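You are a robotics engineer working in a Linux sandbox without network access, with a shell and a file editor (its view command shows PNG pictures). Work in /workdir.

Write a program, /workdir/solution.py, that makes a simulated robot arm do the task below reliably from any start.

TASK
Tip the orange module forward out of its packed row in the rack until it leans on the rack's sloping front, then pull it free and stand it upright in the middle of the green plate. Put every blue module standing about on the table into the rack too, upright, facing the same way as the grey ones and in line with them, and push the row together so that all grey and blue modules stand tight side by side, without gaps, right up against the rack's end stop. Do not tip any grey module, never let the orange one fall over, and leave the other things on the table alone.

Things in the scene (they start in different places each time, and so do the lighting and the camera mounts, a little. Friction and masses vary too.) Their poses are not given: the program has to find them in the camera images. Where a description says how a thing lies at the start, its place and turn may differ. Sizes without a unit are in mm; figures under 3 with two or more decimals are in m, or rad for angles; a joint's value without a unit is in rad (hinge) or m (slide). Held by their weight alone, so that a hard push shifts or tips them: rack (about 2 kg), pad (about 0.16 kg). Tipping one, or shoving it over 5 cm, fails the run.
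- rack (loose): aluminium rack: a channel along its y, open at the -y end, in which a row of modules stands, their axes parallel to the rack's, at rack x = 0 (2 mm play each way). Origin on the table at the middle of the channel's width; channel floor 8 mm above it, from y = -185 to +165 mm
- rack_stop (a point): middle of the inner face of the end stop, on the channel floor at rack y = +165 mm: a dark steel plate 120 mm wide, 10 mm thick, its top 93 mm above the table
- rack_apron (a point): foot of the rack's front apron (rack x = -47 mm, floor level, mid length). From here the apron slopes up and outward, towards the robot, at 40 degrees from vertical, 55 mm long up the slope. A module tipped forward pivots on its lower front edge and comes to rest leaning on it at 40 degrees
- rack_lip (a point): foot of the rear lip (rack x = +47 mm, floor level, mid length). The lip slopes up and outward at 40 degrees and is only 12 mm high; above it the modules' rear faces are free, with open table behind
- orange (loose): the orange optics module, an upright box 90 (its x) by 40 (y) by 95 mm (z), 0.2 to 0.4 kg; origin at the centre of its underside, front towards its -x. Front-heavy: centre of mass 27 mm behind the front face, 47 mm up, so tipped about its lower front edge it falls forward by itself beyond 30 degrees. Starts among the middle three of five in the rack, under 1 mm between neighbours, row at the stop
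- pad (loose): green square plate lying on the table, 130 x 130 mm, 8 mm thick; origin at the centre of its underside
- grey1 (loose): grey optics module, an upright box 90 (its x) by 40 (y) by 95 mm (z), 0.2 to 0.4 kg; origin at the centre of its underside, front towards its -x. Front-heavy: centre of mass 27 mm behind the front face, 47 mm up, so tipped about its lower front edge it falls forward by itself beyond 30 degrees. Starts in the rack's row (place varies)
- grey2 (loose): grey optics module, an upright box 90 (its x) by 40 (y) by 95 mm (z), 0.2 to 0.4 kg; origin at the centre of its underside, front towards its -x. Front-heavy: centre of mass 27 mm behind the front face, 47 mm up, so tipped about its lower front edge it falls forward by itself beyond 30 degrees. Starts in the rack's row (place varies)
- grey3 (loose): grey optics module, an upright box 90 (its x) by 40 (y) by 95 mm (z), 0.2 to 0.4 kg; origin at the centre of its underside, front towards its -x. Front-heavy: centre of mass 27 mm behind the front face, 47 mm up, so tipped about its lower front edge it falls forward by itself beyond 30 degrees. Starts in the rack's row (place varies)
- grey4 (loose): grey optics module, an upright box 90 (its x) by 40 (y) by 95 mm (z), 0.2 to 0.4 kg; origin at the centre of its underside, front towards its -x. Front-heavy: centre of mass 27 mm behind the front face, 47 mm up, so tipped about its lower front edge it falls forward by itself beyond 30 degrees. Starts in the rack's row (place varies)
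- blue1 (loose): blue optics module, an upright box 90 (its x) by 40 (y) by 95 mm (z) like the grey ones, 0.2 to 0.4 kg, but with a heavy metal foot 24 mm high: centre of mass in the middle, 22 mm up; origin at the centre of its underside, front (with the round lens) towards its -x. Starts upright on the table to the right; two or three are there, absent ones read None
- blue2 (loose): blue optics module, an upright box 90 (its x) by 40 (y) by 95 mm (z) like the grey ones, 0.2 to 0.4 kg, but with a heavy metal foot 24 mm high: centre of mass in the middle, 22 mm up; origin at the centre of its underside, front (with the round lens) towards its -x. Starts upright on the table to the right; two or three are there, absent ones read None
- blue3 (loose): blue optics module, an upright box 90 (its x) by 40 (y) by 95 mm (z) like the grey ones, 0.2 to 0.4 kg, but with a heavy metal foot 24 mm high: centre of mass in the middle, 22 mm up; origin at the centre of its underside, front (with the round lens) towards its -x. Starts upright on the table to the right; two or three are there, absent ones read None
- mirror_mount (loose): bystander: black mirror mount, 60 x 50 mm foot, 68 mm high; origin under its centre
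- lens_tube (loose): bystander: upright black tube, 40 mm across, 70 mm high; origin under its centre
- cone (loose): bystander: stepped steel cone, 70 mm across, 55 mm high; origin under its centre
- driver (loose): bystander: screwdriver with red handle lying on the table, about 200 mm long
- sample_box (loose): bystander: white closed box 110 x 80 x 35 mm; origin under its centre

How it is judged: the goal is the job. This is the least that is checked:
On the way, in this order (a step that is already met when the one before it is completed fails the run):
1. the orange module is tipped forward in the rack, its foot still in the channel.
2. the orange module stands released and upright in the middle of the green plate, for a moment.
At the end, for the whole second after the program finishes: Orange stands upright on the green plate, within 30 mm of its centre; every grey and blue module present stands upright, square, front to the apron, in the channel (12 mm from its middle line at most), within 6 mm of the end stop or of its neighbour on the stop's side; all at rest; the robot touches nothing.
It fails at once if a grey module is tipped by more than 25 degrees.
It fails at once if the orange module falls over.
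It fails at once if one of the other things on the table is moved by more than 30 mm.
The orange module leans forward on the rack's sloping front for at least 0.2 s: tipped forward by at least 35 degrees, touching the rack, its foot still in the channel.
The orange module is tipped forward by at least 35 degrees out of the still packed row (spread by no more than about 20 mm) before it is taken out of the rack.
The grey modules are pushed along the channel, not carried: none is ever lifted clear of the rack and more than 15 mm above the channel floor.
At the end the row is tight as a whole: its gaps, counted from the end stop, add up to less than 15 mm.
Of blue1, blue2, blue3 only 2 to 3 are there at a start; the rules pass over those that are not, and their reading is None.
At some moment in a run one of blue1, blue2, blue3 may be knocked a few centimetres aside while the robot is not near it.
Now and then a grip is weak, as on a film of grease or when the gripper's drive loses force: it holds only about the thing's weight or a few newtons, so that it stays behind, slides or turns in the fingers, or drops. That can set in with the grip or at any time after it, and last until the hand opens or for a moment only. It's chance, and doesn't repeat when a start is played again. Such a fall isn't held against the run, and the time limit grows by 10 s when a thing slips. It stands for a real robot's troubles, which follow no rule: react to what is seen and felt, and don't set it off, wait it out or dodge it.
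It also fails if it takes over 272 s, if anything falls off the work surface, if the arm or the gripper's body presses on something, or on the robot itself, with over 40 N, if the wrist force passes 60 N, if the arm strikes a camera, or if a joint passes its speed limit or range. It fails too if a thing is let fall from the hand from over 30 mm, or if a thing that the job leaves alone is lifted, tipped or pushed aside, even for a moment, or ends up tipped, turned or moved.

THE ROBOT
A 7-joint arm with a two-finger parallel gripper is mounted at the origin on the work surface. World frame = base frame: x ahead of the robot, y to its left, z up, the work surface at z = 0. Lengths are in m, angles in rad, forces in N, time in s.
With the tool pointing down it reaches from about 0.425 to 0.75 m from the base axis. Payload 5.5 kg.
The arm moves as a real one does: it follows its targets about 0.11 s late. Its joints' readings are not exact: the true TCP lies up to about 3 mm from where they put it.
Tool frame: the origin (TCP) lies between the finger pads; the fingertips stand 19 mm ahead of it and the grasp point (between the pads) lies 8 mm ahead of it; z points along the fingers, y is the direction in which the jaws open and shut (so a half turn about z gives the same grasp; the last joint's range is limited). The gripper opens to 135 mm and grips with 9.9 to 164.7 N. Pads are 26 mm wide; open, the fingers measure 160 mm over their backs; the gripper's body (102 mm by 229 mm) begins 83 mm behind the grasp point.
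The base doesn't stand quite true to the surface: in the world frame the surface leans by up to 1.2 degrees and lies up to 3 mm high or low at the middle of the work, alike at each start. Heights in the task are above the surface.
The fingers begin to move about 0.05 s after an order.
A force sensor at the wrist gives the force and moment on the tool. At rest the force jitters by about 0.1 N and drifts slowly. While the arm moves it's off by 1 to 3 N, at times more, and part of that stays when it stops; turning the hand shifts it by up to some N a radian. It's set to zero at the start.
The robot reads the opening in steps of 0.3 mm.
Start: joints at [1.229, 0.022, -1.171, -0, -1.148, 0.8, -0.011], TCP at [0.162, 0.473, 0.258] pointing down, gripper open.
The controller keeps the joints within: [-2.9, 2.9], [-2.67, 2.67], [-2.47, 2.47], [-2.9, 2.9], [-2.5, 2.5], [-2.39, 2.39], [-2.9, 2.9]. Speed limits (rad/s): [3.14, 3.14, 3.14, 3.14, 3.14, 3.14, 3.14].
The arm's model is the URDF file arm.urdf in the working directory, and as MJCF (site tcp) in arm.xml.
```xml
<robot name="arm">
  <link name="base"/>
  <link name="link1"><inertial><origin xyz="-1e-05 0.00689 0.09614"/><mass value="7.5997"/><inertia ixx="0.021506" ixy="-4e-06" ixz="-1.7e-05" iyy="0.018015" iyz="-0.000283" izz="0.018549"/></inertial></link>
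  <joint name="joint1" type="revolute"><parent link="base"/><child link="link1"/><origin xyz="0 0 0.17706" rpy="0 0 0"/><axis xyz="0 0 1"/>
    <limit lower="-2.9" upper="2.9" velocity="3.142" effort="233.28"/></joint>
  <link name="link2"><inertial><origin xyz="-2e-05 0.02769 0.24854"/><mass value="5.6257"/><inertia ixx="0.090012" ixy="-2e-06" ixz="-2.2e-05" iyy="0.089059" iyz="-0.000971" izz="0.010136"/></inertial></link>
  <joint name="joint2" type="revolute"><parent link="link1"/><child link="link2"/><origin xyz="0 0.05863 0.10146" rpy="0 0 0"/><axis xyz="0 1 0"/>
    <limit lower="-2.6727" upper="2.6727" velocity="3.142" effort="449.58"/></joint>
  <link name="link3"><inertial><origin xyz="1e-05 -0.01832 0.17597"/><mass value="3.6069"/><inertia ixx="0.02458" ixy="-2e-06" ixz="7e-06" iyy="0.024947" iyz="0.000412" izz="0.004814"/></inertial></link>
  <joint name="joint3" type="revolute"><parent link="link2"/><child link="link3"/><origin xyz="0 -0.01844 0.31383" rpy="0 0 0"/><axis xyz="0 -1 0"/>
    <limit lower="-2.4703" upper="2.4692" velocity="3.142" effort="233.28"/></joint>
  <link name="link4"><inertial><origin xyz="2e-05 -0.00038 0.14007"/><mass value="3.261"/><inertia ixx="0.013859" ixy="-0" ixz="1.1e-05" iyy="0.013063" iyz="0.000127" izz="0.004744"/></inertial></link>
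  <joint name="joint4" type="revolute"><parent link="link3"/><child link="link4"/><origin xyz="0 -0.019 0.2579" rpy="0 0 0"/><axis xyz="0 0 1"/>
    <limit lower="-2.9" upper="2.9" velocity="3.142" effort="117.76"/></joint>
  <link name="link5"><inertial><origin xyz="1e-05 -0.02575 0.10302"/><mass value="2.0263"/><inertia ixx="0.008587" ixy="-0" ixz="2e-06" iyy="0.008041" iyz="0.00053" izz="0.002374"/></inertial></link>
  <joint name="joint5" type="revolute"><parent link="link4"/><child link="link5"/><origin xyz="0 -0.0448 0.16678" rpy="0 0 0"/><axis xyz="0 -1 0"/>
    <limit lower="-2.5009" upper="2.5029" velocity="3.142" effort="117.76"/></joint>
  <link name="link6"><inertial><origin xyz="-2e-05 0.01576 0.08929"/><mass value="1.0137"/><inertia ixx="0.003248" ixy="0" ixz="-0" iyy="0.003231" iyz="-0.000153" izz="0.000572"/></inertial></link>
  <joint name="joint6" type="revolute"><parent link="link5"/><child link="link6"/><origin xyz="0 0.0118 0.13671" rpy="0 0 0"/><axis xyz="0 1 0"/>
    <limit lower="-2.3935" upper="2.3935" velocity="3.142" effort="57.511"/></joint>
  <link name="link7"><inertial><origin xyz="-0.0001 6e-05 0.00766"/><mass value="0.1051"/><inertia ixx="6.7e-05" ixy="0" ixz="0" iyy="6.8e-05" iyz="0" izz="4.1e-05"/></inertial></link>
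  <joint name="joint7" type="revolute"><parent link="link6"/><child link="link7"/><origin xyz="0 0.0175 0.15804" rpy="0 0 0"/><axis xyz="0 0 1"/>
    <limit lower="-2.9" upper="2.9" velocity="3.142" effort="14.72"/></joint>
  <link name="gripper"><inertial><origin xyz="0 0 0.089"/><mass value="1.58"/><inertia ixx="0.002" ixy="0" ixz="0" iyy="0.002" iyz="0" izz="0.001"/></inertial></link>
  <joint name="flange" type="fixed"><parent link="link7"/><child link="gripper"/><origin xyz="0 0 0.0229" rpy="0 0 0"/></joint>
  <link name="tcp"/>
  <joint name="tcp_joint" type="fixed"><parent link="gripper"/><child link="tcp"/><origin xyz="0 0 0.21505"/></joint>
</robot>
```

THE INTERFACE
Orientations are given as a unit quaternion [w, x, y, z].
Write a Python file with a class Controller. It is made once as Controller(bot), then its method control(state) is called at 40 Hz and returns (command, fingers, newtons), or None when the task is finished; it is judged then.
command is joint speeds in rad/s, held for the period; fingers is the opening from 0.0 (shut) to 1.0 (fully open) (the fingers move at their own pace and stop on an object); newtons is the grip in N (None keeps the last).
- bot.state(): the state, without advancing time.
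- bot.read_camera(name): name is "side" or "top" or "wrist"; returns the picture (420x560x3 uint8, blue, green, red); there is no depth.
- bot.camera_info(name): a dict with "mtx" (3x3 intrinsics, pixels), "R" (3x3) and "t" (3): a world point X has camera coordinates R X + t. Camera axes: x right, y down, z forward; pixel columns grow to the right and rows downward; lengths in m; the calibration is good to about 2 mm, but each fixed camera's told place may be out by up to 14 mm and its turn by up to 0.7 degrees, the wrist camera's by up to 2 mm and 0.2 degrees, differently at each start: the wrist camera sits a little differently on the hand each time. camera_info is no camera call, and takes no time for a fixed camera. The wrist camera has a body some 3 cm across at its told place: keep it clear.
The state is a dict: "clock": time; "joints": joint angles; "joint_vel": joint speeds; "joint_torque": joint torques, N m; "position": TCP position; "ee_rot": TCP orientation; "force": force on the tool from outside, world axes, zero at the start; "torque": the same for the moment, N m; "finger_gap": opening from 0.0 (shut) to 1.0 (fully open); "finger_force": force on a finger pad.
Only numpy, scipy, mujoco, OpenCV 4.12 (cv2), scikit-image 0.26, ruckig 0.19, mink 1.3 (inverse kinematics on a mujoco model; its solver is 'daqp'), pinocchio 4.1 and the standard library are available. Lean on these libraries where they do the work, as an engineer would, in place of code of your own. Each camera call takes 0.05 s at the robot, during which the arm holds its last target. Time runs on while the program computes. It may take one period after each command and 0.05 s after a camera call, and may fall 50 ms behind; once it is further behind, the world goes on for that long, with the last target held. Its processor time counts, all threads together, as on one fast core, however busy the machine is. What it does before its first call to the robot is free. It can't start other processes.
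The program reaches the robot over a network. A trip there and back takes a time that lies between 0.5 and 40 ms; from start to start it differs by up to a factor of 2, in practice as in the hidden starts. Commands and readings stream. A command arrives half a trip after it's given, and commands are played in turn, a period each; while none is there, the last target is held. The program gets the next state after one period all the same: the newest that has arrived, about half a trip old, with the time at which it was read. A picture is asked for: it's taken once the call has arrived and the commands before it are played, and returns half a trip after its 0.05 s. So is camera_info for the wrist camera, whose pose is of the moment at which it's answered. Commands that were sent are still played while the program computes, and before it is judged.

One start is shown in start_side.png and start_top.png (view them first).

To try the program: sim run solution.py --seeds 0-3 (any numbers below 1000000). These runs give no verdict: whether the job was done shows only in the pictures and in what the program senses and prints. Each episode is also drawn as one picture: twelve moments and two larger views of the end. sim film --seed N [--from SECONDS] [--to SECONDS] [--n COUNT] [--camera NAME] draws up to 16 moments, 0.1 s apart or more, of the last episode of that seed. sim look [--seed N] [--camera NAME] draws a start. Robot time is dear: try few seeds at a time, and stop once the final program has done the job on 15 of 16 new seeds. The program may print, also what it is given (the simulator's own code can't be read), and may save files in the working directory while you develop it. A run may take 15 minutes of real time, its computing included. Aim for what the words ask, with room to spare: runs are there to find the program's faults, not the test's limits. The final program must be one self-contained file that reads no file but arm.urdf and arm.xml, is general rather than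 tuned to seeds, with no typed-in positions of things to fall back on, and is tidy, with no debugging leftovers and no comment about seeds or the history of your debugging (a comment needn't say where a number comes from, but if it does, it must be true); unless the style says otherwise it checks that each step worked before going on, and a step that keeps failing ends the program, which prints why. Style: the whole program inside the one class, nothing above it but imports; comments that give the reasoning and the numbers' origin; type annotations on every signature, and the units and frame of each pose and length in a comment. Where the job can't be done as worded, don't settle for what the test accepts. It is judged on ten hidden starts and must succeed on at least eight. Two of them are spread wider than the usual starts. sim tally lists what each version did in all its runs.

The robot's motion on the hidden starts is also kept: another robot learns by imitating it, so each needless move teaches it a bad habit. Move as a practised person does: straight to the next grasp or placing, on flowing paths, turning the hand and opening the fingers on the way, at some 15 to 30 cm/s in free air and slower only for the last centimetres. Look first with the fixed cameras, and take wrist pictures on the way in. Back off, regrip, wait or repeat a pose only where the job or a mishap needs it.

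View /workdir/start_side.png

View /workdir/start_top.png

```bash
cd /workdir; ls -la; cat arm.xml; sim --help; sim run --help; sim look --help; sim film --help; nproc; python --version
```

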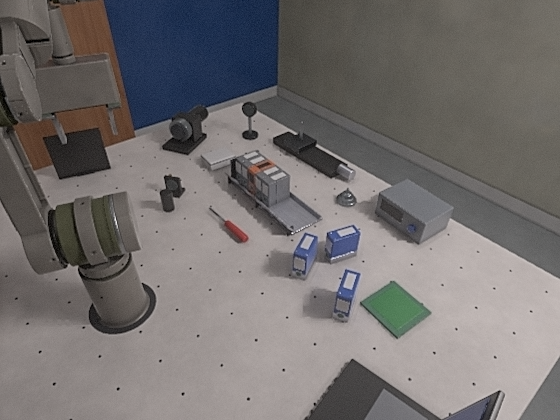

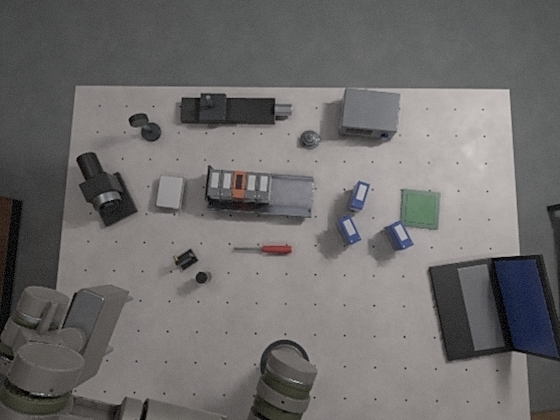

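```text
total 664
drwxr-xr-x  3 agent agent   4096 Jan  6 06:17 .
drwxr-xr-x 23 root  root    4096 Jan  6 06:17 ..
-rw-r--r--  1 agent agent   3487 Jan  1  1970 arm.urdf
-rw-r--r--  1 agent agent   2418 Jan  1  1970 arm.xml
drwxr-xr-x  2 agent agent   4096 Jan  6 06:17 pics
-rw-r--r--  1 agent agent 333626 Jan  1  1970 start_side.png
-rw-r--r--  1 agent agent 323189 Jan  1  1970 start_top.png
<mujoco model="arm">
  <compiler angle="radian" eulerseq="XYZ"/>
  <worldbody>
    <body name="link1" pos="0 0 0.17706" euler="0 0 0">
      <joint name="joint1" axis="0 0 1" range="-2.9 2.9" armature="1.71"/>
      <inertial pos="-1e-05 0.00689 0.09614" mass="7.5997" fullinertia="0.021506 0.018015 0.018549 -4e-06 -1.7e-05 -0.000283"/>
      <body name="link2" pos="0 0.05863 0.10146" euler="0 0 0">
        <joint name="joint2" axis="0 1 0" range="-2.6727 2.6727" armature="3.37"/>
        <inertial pos="-2e-05 0.02769 0.24854" mass="5.6257" fullinertia="0.090012 0.089059 0.010136 -2e-06 -2.2e-05 -0.000971"/>
        <body name="link3" pos="0 -0.01844 0.31383" euler="0 0 0">
          <joint name="joint3" axis="0 -1 0" range="-2.4703 2.4692" armature="1.45"/>
          <inertial pos="1e-05 -0.01832 0.17597" mass="3.6069" fullinertia="0.02458 0.024947 0.004814 -2e-06 7e-06 0.000412"/>
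          <body name="link4" pos="0 -0.019 0.2579" euler="0 0 0">
            <joint name="joint4" axis="0 0 1" range="-2.9 2.9" armature="2.5"/>
            <inertial pos="2e-05 -0.00038 0.14007" mass="3.261" fullinertia="0.013859 0.013063 0.004744 -0 1.1e-05 0.000127"/>
            <body name="link5" pos="0 -0.0448 0.16678" euler="0 0 0">
              <joint name="joint5" axis="0 -1 0" range="-2.5009 2.5029" armature="1.46"/>
              <inertial pos="1e-05 -0.02575 0.10302" mass="2.0263" fullinertia="0.008587 0.008041 0.002374 -0 2e-06 0.00053"/>
              <body name="link6" pos="0 0.0118 0.13671" euler="0 0 0">
                <joint name="joint6" axis="0 1 0" range="-2.3935 2.3935" armature="0.541"/>
                <inertial pos="-2e-05 0.01576 0.08929" mass="1.0137" fullinertia="0.003248 0.003231 0.000572 0 -0 -0.000153"/>
                <body name="link7" pos="0 0.0175 0.15804" euler="0 0 0">
                  <joint name="joint7" axis="0 0 1" range="-2.9 2.9" armature="0.133"/>
                  <inertial pos="-0.0001 6e-05 0.00766" mass="0.1051" fullinertia="6.7e-05 6.8e-05 4.1e-05 0 0 0"/>
                  <body name="gripper" pos="0 0 0.0229" euler="0 0 0">
                    <inertial pos="0 0 0.089" mass="1.58" diaginertia="0.002 0.002 0.001"/>
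                    <site name="tcp" pos="0 0 0.21505"/>
                  </body>
                </body>
              </body>
            </body>
          </body>
        </body>
      </body>
    </body>
  </worldbody>
</mujoco>usage: sim [-h] {run,look,film,tally} ...

positional arguments:
  {run,look,film,tally}

options:
  -h, --help            show this help message and exit
usage: sim run [-h] [--seeds SEEDS] [--film] program

positional arguments:
  program

options:
  -h, --help     show this help message and exit
  --seeds SEEDS
  --film
usage: sim look [-h] [--seed SEED] [--camera CAMERA]

options:
  -h, --help       show this help message and exit
  --seed SEED
  --camera CAMERA
usage: sim film [-h] [--seed SEED] [--from START] [--to STOP] [--n N]
                [--camera CAMERA]

options:
  -h, --help       show this help message and exit
  --seed SEED
  --from START
  --to STOP
  --n N
  --camera CAMERA
4
Python 3.13.15
```

```bash
cd /workdir; for s in 0 1 2; do sim look --seed $s; done; sim look --seed 0 --camera wrist; ls -la pics; sim tally
```

```text
picture: /workdir/pics/look_1.png
picture: /workdir/pics/look_2.png
picture: /workdir/pics/look_3.png
picture: /workdir/pics/look_4.png
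total 1296
drwxr-xr-x 2 agent agent   4096 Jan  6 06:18 .
drwxr-xr-x 3 agent agent   4096 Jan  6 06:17 ..
-rw-r--r-- 1 agent agent 344667 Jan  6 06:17 look_1.png
-rw-r--r-- 1 agent agent 329633 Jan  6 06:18 look_2.png
-rw-r--r-- 1 agent agent 345505 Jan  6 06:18 look_3.png
-rw-r--r-- 1 agent agent 286783 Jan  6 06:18 look_4.png
no runs yet
```

View /workdir/pics/look_1.png

View /workdir/pics/look_2.png

View /workdir/pics/look_4.png

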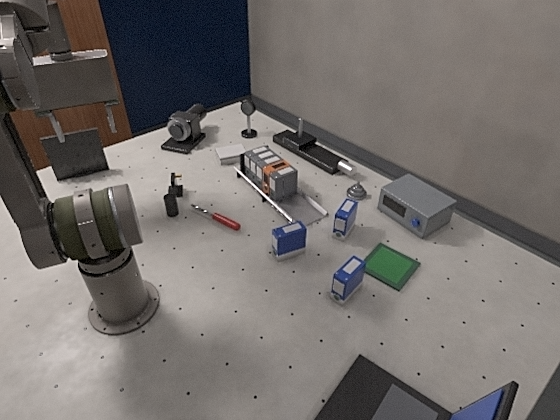

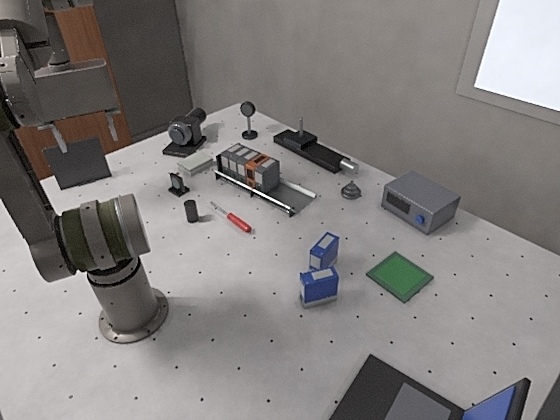

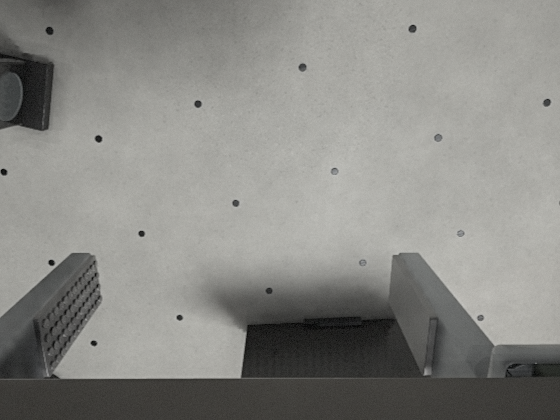

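```bash
cd /workdir; mkdir -p dev data; cat > dev/probe0.py <<'E'
import numpy as np, cv2, pickle, os, time
class Controller:
    def __init__(s, bot):
        s.bot=bot
        d={'state':bot.state()}
        for n in ['top','side','wrist']:
            d[n]=(bot.read_camera(n), bot.camera_info(n))
        k=len([f for f in os.listdir('/workdir/data') if f.startswith('p0_')])
        pickle.dump(d,open(f'/workdir/data/p0_{time.time_ns()}.pkl','wb'))
        np.set_printoptions(precision=4,suppress=True)
        print(d['state'])
        for n in ['top','side','wrist']:
            i=d[n][1]; print(n,i,'pos',-np.array(i['R']).T@np.array(i['t']))
    def control(s,state):
        return None
E
sim run dev/probe0.py --seeds 0-1; ls data pics
```

```text
seed 0: ran (1.54 s)
  peaks (forces smoothed over 0.04 s; joint_speed as a share of its limit): {'wrist_N': 0.04, 'joint_speed': 0.0}
  printed:
    {'clock': 0.0, 'joints': array([ 1.2286,  0.023 , -1.1716,  0.0001, -1.1481,  0.8002, -0.0114]), 'joint_vel': array([-0.0022, -0.0009, -0.0017, -0.    ,  0.001 ,  0.0032,  0.0003]), 'joint_torque': array([ -0.3404, -40.9797,  39.6919,  -1.8497,   5.6143,   0.0419,
             0.0061]), 'position': array([0.1623, 0.4726, 0.257 ]), 'ee_rot': array([-0.0005, -0.581 ,  0.8139, -0.0003]), 'force': array([0., 0., 0.]), 'torque': array([-0.0034, -0.0022, -0.0051]), 'finger_force': 0.0, 'finger_gap': 1.0010062148564665}
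    top {'mtx': array([[394.2605,   0.    , 280.9877],
           [  0.    , 394.2605, 207.1015],
           [  0.    ,   0.    ,   1.    ]]), 'R': array([[-0.013 , -0.9999, -0.0109],
           [-0.9893,  0.0145, -0.1452],
           [ 0.1453,  0.0089, -0.9893]]), 't': array([-0.0013,  0.53  ,  1.3027])} pos [ 0.335  -0.0205  1.3657]
    side {'mtx': array([[396.1673,   0.    , 281.2049],
           [  0.    , 396.1673, 208.1189],
           [  0.    ,   0.    ,   1.    ]]), 'R': array([[ 0.7421, -0.6702, -0.0116],
           [-0.4257, -0.4579, -0.7805],
           [ 0.5178,  0.5841, -0.6251]]), 't': array([-0.3922,  0.2437,  1.0044])} pos [-0.1253 -0.738   0.8135]
    wrist {'mtx': array([[459.3632,   0.    , 274.9837],
           [  0.    , 459.3632, 202.2516],
           [  0.    ,   0.    ,   1.    ]]), 'R': array([[-0.946 ,  0.3242,  0.0016],
           [ 0.3087,  0.8995,  0.3093],
           [ 0.0989,  0.2931, -0.951 ]]), 't': array([-0.0147, -0.5157,  0.2863])} pos [0.117  0.3847 0.4317]
seed 1: ran (1.53 s)
  peaks (forces smoothed over 0.04 s; joint_speed as a share of its limit): {'wrist_N': 0.04, 'joint_speed': 0.0}
  printed:
    {'clock': 0.0, 'joints': array([ 1.2286,  0.023 , -1.1716,  0.0001, -1.1481,  0.8002, -0.0114]), 'joint_vel': array([-0.0019, -0.0001,  0.0024,  0.0019,  0.0012,  0.0015,  0.0009]), 'joint_torque': array([ -0.3396, -40.9734,  39.6949,  -1.8423,   5.6198,   0.0443,
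             0.006 ]), 'position': array([0.1623, 0.4726, 0.257 ]), 'ee_rot': array([-0.0006, -0.5811,  0.8139, -0.0003]), 'force': array([0., 0., 0.]), 'torque': array([ 0.005 , -0.0115,  0.0034]), 'finger_force': 0.0, 'finger_gap': 1.0010062148564665}
    top {'mtx': array([[394.2605,   0.    , 280.9877],
           [  0.    , 394.2605, 207.1015],
           [  0.    ,   0.    ,   1.    ]]), 'R': array([[-0.0201, -0.9996, -0.0202],
           [-0.9881,  0.0229, -0.1519],
           [ 0.1523,  0.0169, -0.9882]]), 't': array([0.0266, 0.5132, 1.3185])} pos [ 0.3068 -0.0074  1.3814]
    side {'mtx': array([[396.1673,   0.    , 281.2049],
           [  0.    , 396.1673, 208.1189],
           [  0.    ,   0.    ,   1.    ]]), 'R': array([[ 0.7242, -0.6887, -0.0336],
           [-0.4567, -0.4425, -0.7718],
           [ 0.5167,  0.5743, -0.635 ]]), 't': array([-0.3799,  0.2626,  1.0081])} pos [-0.1258 -0.7244  0.8301]
    wrist {'mtx': array([[459.3632,   0.    , 274.9837],
           [  0.    , 459.3632, 202.2516],
           [  0.    ,   0.    ,   1.    ]]), 'R': array([[-0.946 ,  0.3242,  0.0016],
           [ 0.3087,  0.8995,  0.3093],
           [ 0.0989,  0.2931, -0.951 ]]), 't': array([-0.0147, -0.5157,  0.2863])} pos [0.117  0.3847 0.4317]
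2 run
data:
p0_1799216317285740725.pkl
p0_1799216317480136253.pkl

pics:
look_1.png
look_2.png
look_3.png
look_4.png
```

```bash
cd /workdir; cat > dev/v0.py <<'E'
import pickle,glob,cv2,numpy as np
from scipy.spatial.transform import Rotation as Ro
np.set_printoptions(precision=4,suppress=True)
ims=[]
for f in sorted(glob.glob('data/p0_*')):
    d=pickle.load(open(f,'rb'))
    s=d['state'];q=s['ee_rot'];Rt=Ro.from_quat([*q[1:],q[0]]).as_matrix()
    i=d['wrist'][1];c=-i['R'].T@i['t']
    print(Rt, Rt.T@(c-s['position']), Rt.T@i['R'].T)
    ims.append(cv2.resize(d['top'][0][110:300,130:480],None,fx=4,fy=4,interpolation=cv2.INTER_CUBIC))
cv2.imwrite('dev/a.png',np.vstack(ims))
E
python dev/v0.py; for s in 2 3 4 5 6 7 8 9 10 11 12 13; do sim look --seed $s --camera top; done; python -c "
import cv2,numpy as np
im=[cv2.imread(f'pics/look_{i}.png')[60:340,60:540] for i in range(5,17)]
cv2.imwrite('dev/b.png',np.vstack([np.hstack(im[i:i+3]) for i in range(0,12,3)]))"
```

View /workdir/dev/a.png

View /workdir/dev/b.png

```text
[[-0.3248 -0.9458 -0.0005]
 [-0.9458  0.3248 -0.0011]
 [ 0.0012  0.0001 -1.    ]] [ 0.098   0.0142 -0.1746] [[ 0.0007 -0.9506 -0.3105]
 [ 1.      0.0002  0.0016]
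 [-0.0015 -0.3105  0.9506]]
[[-0.3248 -0.9458 -0.0005]
 [-0.9458  0.3248 -0.0012]
 [ 0.0013  0.0001 -1.    ]] [ 0.098   0.0142 -0.1747] [[ 0.0006 -0.9506 -0.3105]
 [ 1.      0.0001  0.0016]
 [-0.0015 -0.3105  0.9506]]
picture: /workdir/pics/look_5.png
picture: /workdir/pics/look_6.png
picture: /workdir/pics/look_7.png
picture: /workdir/pics/look_8.png
picture: /workdir/pics/look_9.png
picture: /workdir/pics/look_10.png
picture: /workdir/pics/look_11.png
picture: /workdir/pics/look_12.png
picture: /workdir/pics/look_13.png
picture: /workdir/pics/look_14.png
picture: /workdir/pics/look_15.png
picture: /workdir/pics/look_16.png
```

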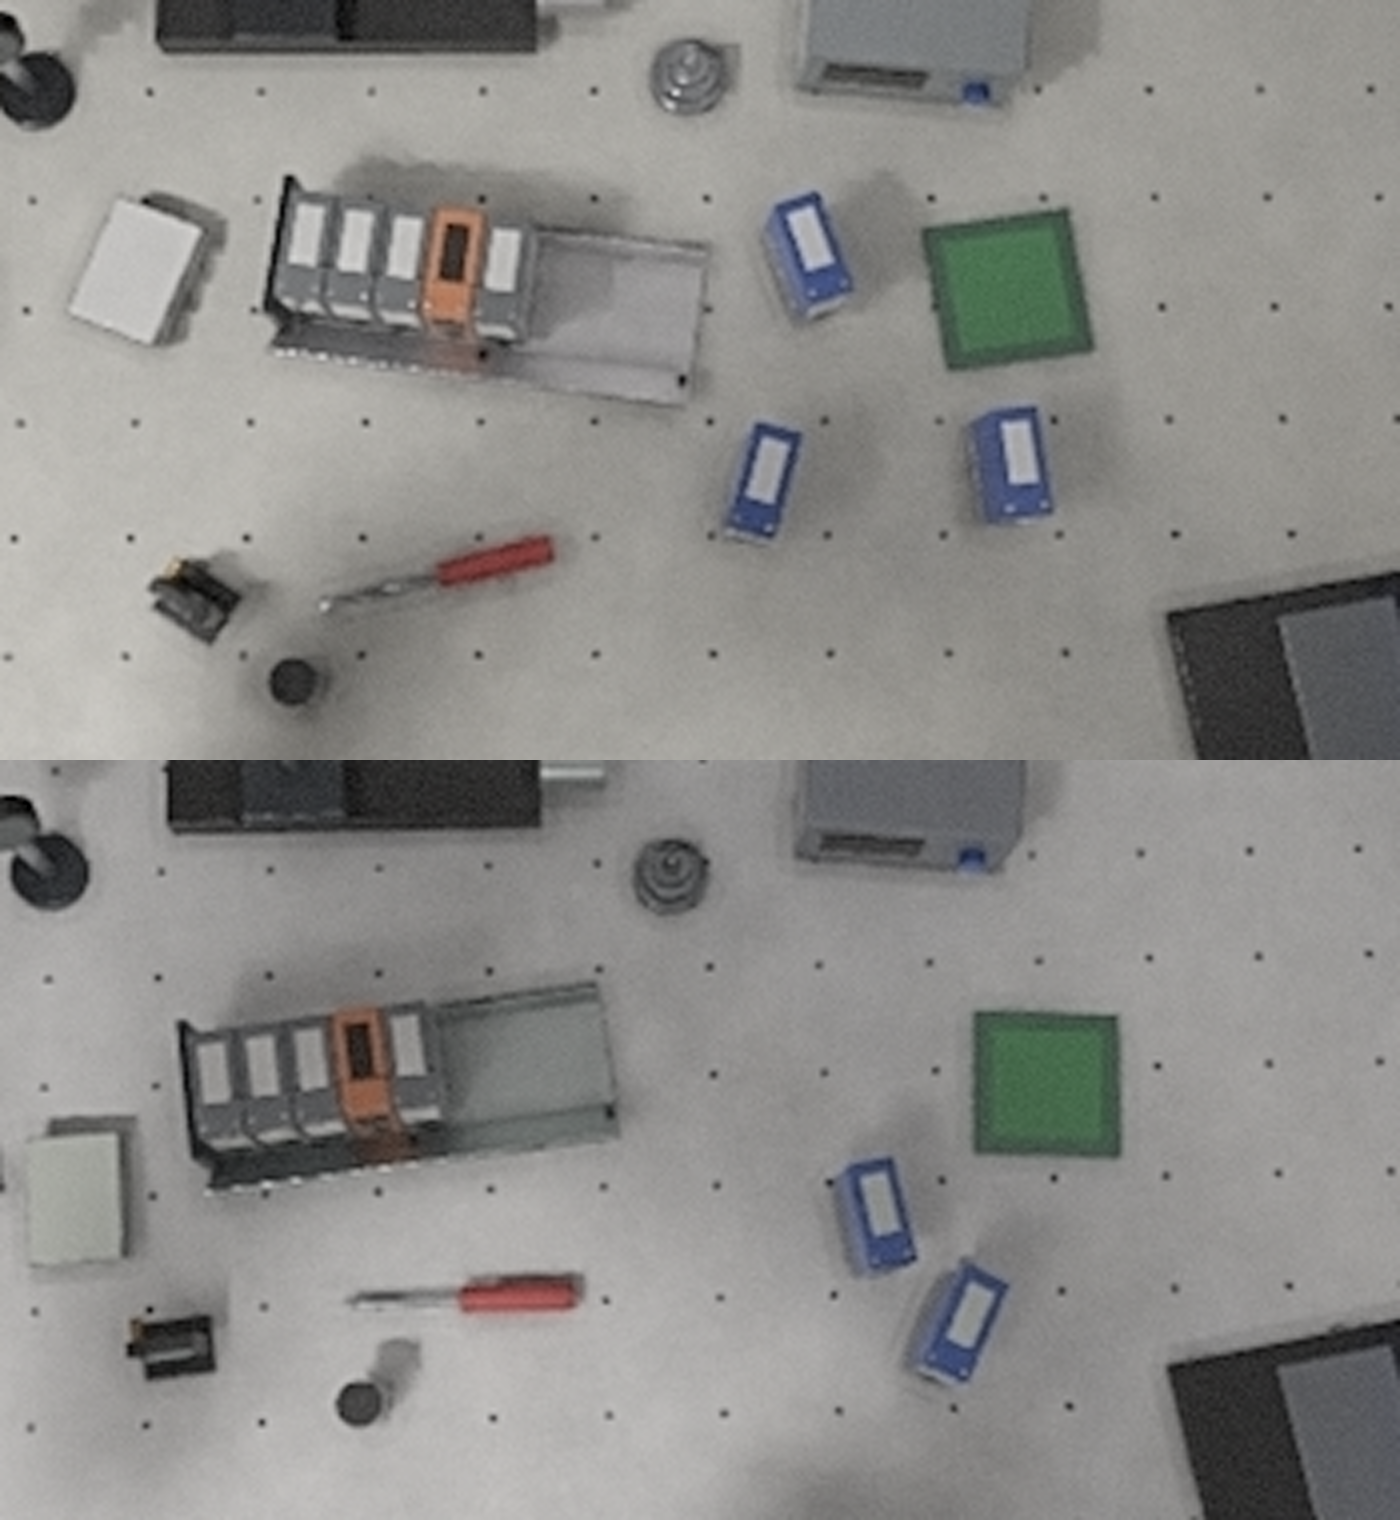

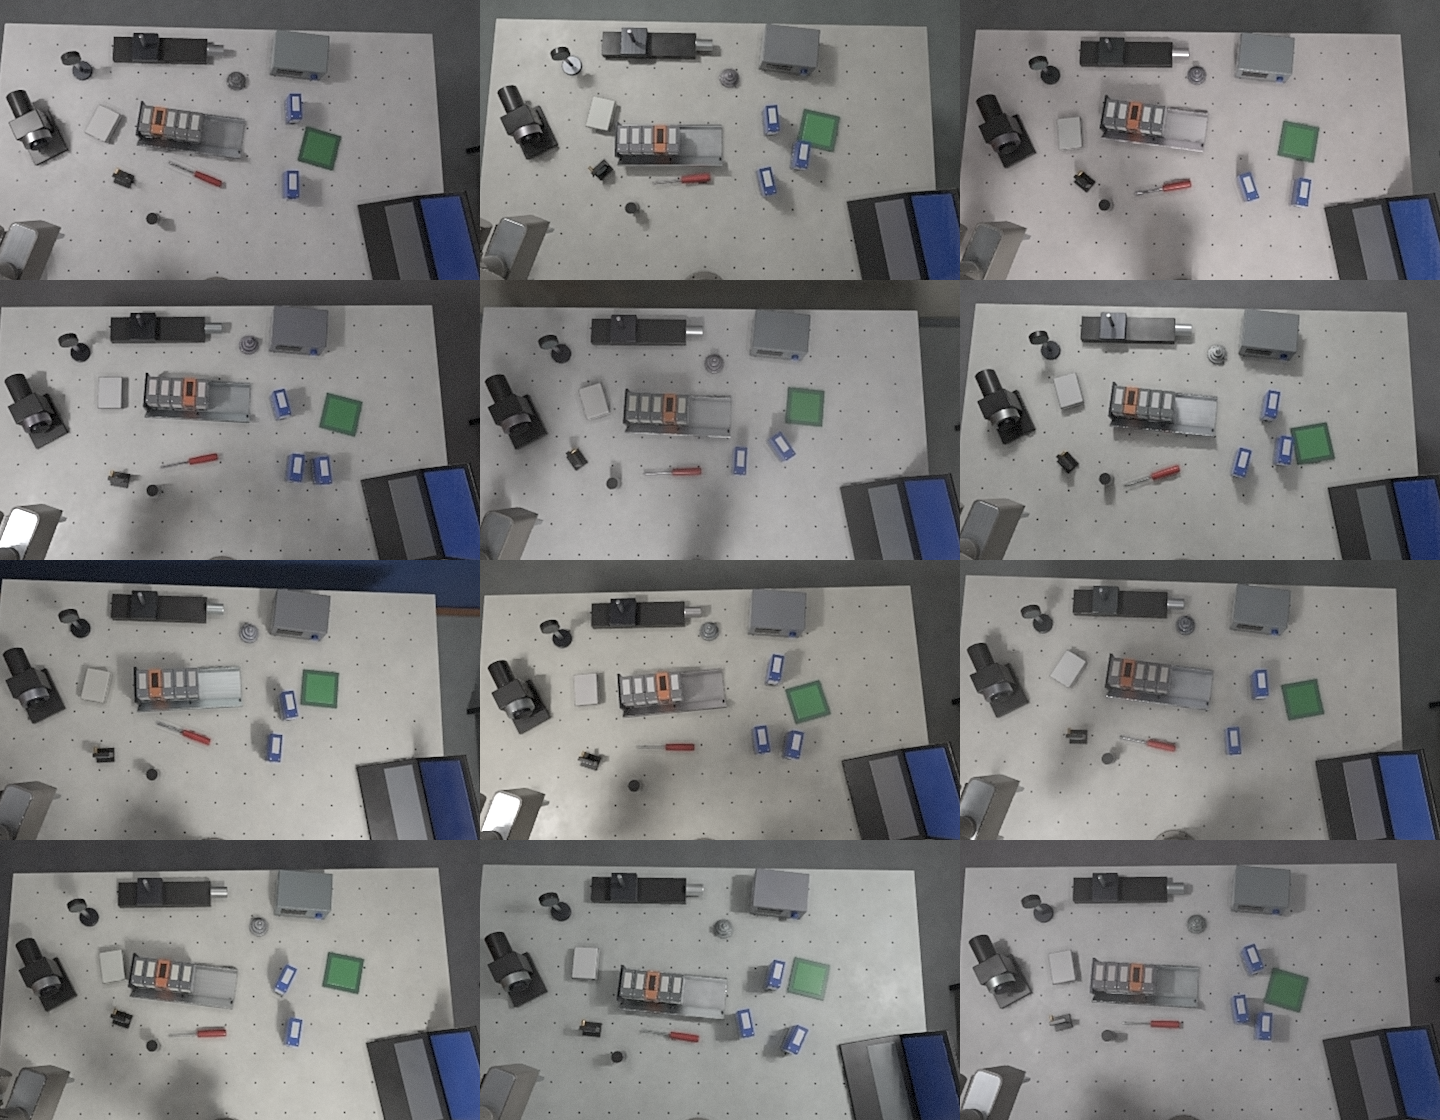

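```bash
cd /workdir; cat > dev/ik0.py <<'E'
import mujoco, mink, numpy as np, time, pickle, glob, cv2
from scipy.spatial.transform import Rotation as Ro
np.set_printoptions(precision=3,suppress=True,linewidth=150)
m=mujoco.MjModel.from_xml_path('arm.xml')
cfg=mink.Configuration(m)
q0=np.array([1.229, 0.022, -1.171, -0, -1.148, 0.8, -0.011])
ft=mink.FrameTask('tcp','site',1.0,0.5,lm_damping=0)
pt=mink.PostureTask(m,np.array([0,1,1,1,1,1,0])*3e-3); pt.set_target(q0)
def R(yaw,tilt): return (Ro.from_euler('z',yaw)*Ro.from_euler('y',np.pi-tilt)).as_matrix()
def ik(p,yaw,tilt):
    q=q0.copy();q[0]=np.arctan2(p[1],p[0]);q[6]=q[0]-yaw;cfg.update(q)
    ft.set_target(mink.SE3.from_rotation_and_translation(mink.SO3.from_matrix(R(yaw,tilt)),np.array(p)))
    t=time.time()
    for i in range(100):
        v=mink.solve_ik(cfg,[ft,pt],1,'daqp',damping=1e-3 if i<30 else 1e-8); cfg.integrate_inplace(v,1)
    print(p,yaw,tilt,cfg.q,np.abs(ft.compute_error(cfg)).max().round(5),[cfg.data.xpos[i][[0,2]] for i in (3,5,6)],round((time.time()-t)*10,2),'ms')
print(R(0,0),R(0,.7)[:,2])
for x in (.42,.46,.5,.56):
  for t in (0,.35,.7): ik([x,.08,.085],0.1,t)
ik([.65,-.45,.09],-.5,0);ik([.7,-.45,.2],-.5,0);ik([.4,-.25,.06],1.57,0);ik([.4,-.25,.06],-1.57,0);ik([.68,.1,.2],0,0)
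for f in sorted(glob.glob('data/p0_*')):
    d=pickle.load(open(f,'rb'));i=d['top'][1]
    def bp(u,v,z):
        r=i['R'].T@np.linalg.solve(i['mtx'],[u,v,1]);c=-i['R'].T@i['t'];return c+r*(z-c[2])/r[2]
    print(bp(244,176,.103),bp(382,182,0),bp(321,230,.095),bp(220,186,.103),bp(391,191,0))
E
python dev/ik0.py
```

```text
[[-1.  0.  0.]
 [ 0.  1.  0.]
 [-0.  0. -1.]] [ 0.644  0.    -0.765]
[0.42, 0.08, 0.085] 0.1 0 [ 0.175 -0.183 -1.715  0.    -1.153  0.457  0.075] 4e-05 [array([-0.063,  0.587]), array([0.366, 0.604]), array([0.423, 0.481])] 0.75 ms
[0.42, 0.08, 0.085] 0.1 0.35 [ 0.229 -0.662 -2.113 -0.045 -1.203  0.141  0.132] 0.0001 [array([-0.197,  0.526]), array([0.228, 0.579]), array([0.289, 0.458])] 0.8 ms
[0.42, 0.08, 0.085] 0.1 0.7 [ 0.491 -1.124 -2.47  -0.273 -1.472 -0.324  0.42 ] 0.00021 [array([-0.268,  0.414]), array([0.124, 0.52 ]), array([0.173, 0.393])] 0.81 ms
[0.46, 0.08, 0.085] 0.1 0 [ 0.16  -0.069 -1.616  0.    -1.108  0.487  0.06 ] 3e-05 [array([-0.028,  0.592]), array([0.402, 0.602]), array([0.463, 0.481])] 0.78 ms
[0.46, 0.08, 0.085] 0.1 0.35 [ 0.197 -0.53  -2.038 -0.035 -1.125  0.16   0.101] 9e-05 [array([-0.163,  0.549]), array([0.265, 0.577]), array([0.328, 0.458])] 0.81 ms
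[0.46, 0.08, 0.085] 0.1 0.7 [ 0.339 -1.013 -2.438 -0.178 -1.267 -0.229  0.275] 0.00016 [array([-0.264,  0.445]), array([0.152, 0.514]), array([0.212, 0.391])] 0.79 ms
[0.5, 0.08, 0.085] 0.1 0 [ 0.147  0.043 -1.51   0.    -1.065  0.523  0.047] 3e-05 [array([0.007, 0.592]), array([0.437, 0.599]), array([0.503, 0.481])] 0.79 ms
[0.5, 0.08, 0.085] 0.1 0.35 [ 0.173 -0.401 -1.955 -0.027 -1.06   0.179  0.078] 8e-05 [array([-0.128,  0.567]), array([0.302, 0.576]), array([0.368, 0.457])] 0.74 ms
[0.5, 0.08, 0.085] 0.1 0.7 [ 0.256 -0.856 -2.377 -0.125 -1.124 -0.194  0.195] 0.00014 [array([-0.239,  0.484]), array([0.187, 0.511]), array([0.251, 0.39 ])] 0.69 ms
[0.56, 0.08, 0.085] 0.1 0 [ 0.132  0.209 -1.34   0.    -1.004  0.589  0.032] 1e-05 [array([0.059, 0.586]), array([0.489, 0.595]), array([0.562, 0.481])] 0.81 ms
[0.56, 0.08, 0.085] 0.1 0.35 [ 0.146 -0.216 -1.816 -0.017 -0.98   0.211  0.05 ] 6e-05 [array([-0.072,  0.585]), array([0.357, 0.573]), array([0.428, 0.457])] 0.81 ms
[0.56, 0.08, 0.085] 0.1 0.7 [ 0.185 -0.625 -2.265 -0.076 -0.956 -0.152  0.118] 0.00011 [array([-0.188,  0.533]), array([0.241, 0.507]), array([0.31 , 0.389])] 0.83 ms
[0.65, -0.45, 0.09] -0.5 0 [-0.613  0.909 -0.493  0.    -0.599  1.141 -0.113] 0.00017 [array([0.226, 0.471]), array([0.531, 0.543]), array([0.64 , 0.486])] 0.78 ms
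[0.7, -0.45, 0.2] -0.5 0 [-0.578  1.512  0.496  0.    -0.081  2.043 -0.078] 0.0356 [array([0.284, 0.297]), array([0.552, 0.521]), array([0.66 , 0.583])] 0.78 ms
[0.4, -0.25, 0.06] 1.57 0 [-0.571 -0.042 -1.644  0.    -1.082  0.457 -2.141] 3e-05 [array([0.011, 0.592]), array([0.333, 0.579]), array([0.391, 0.456])] 0.81 ms
[0.4, -0.25, 0.06] -1.57 0 [-0.571 -0.042 -1.644  0.    -1.082  0.457  0.999] 3e-05 [array([0.011, 0.592]), array([0.333, 0.579]), array([0.391, 0.456])] 0.82 ms
[0.68, 0.1, 0.2] 0 0 [ 0.138  0.549 -0.733  0.    -0.839  1.021  0.138] 7e-05 [array([0.157, 0.546]), array([0.569, 0.667]), array([0.682, 0.596])] 1.03 ms
[0.625 0.111 0.103] [ 0.62  -0.365  0.   ] [ 0.445 -0.137  0.095] [0.593 0.189 0.103] [ 0.587 -0.395  0.   ]
[0.611 0.135 0.103] [ 0.602 -0.345  0.   ] [ 0.426 -0.115  0.095] [0.579 0.215 0.103] [ 0.569 -0.375  0.   ]
```

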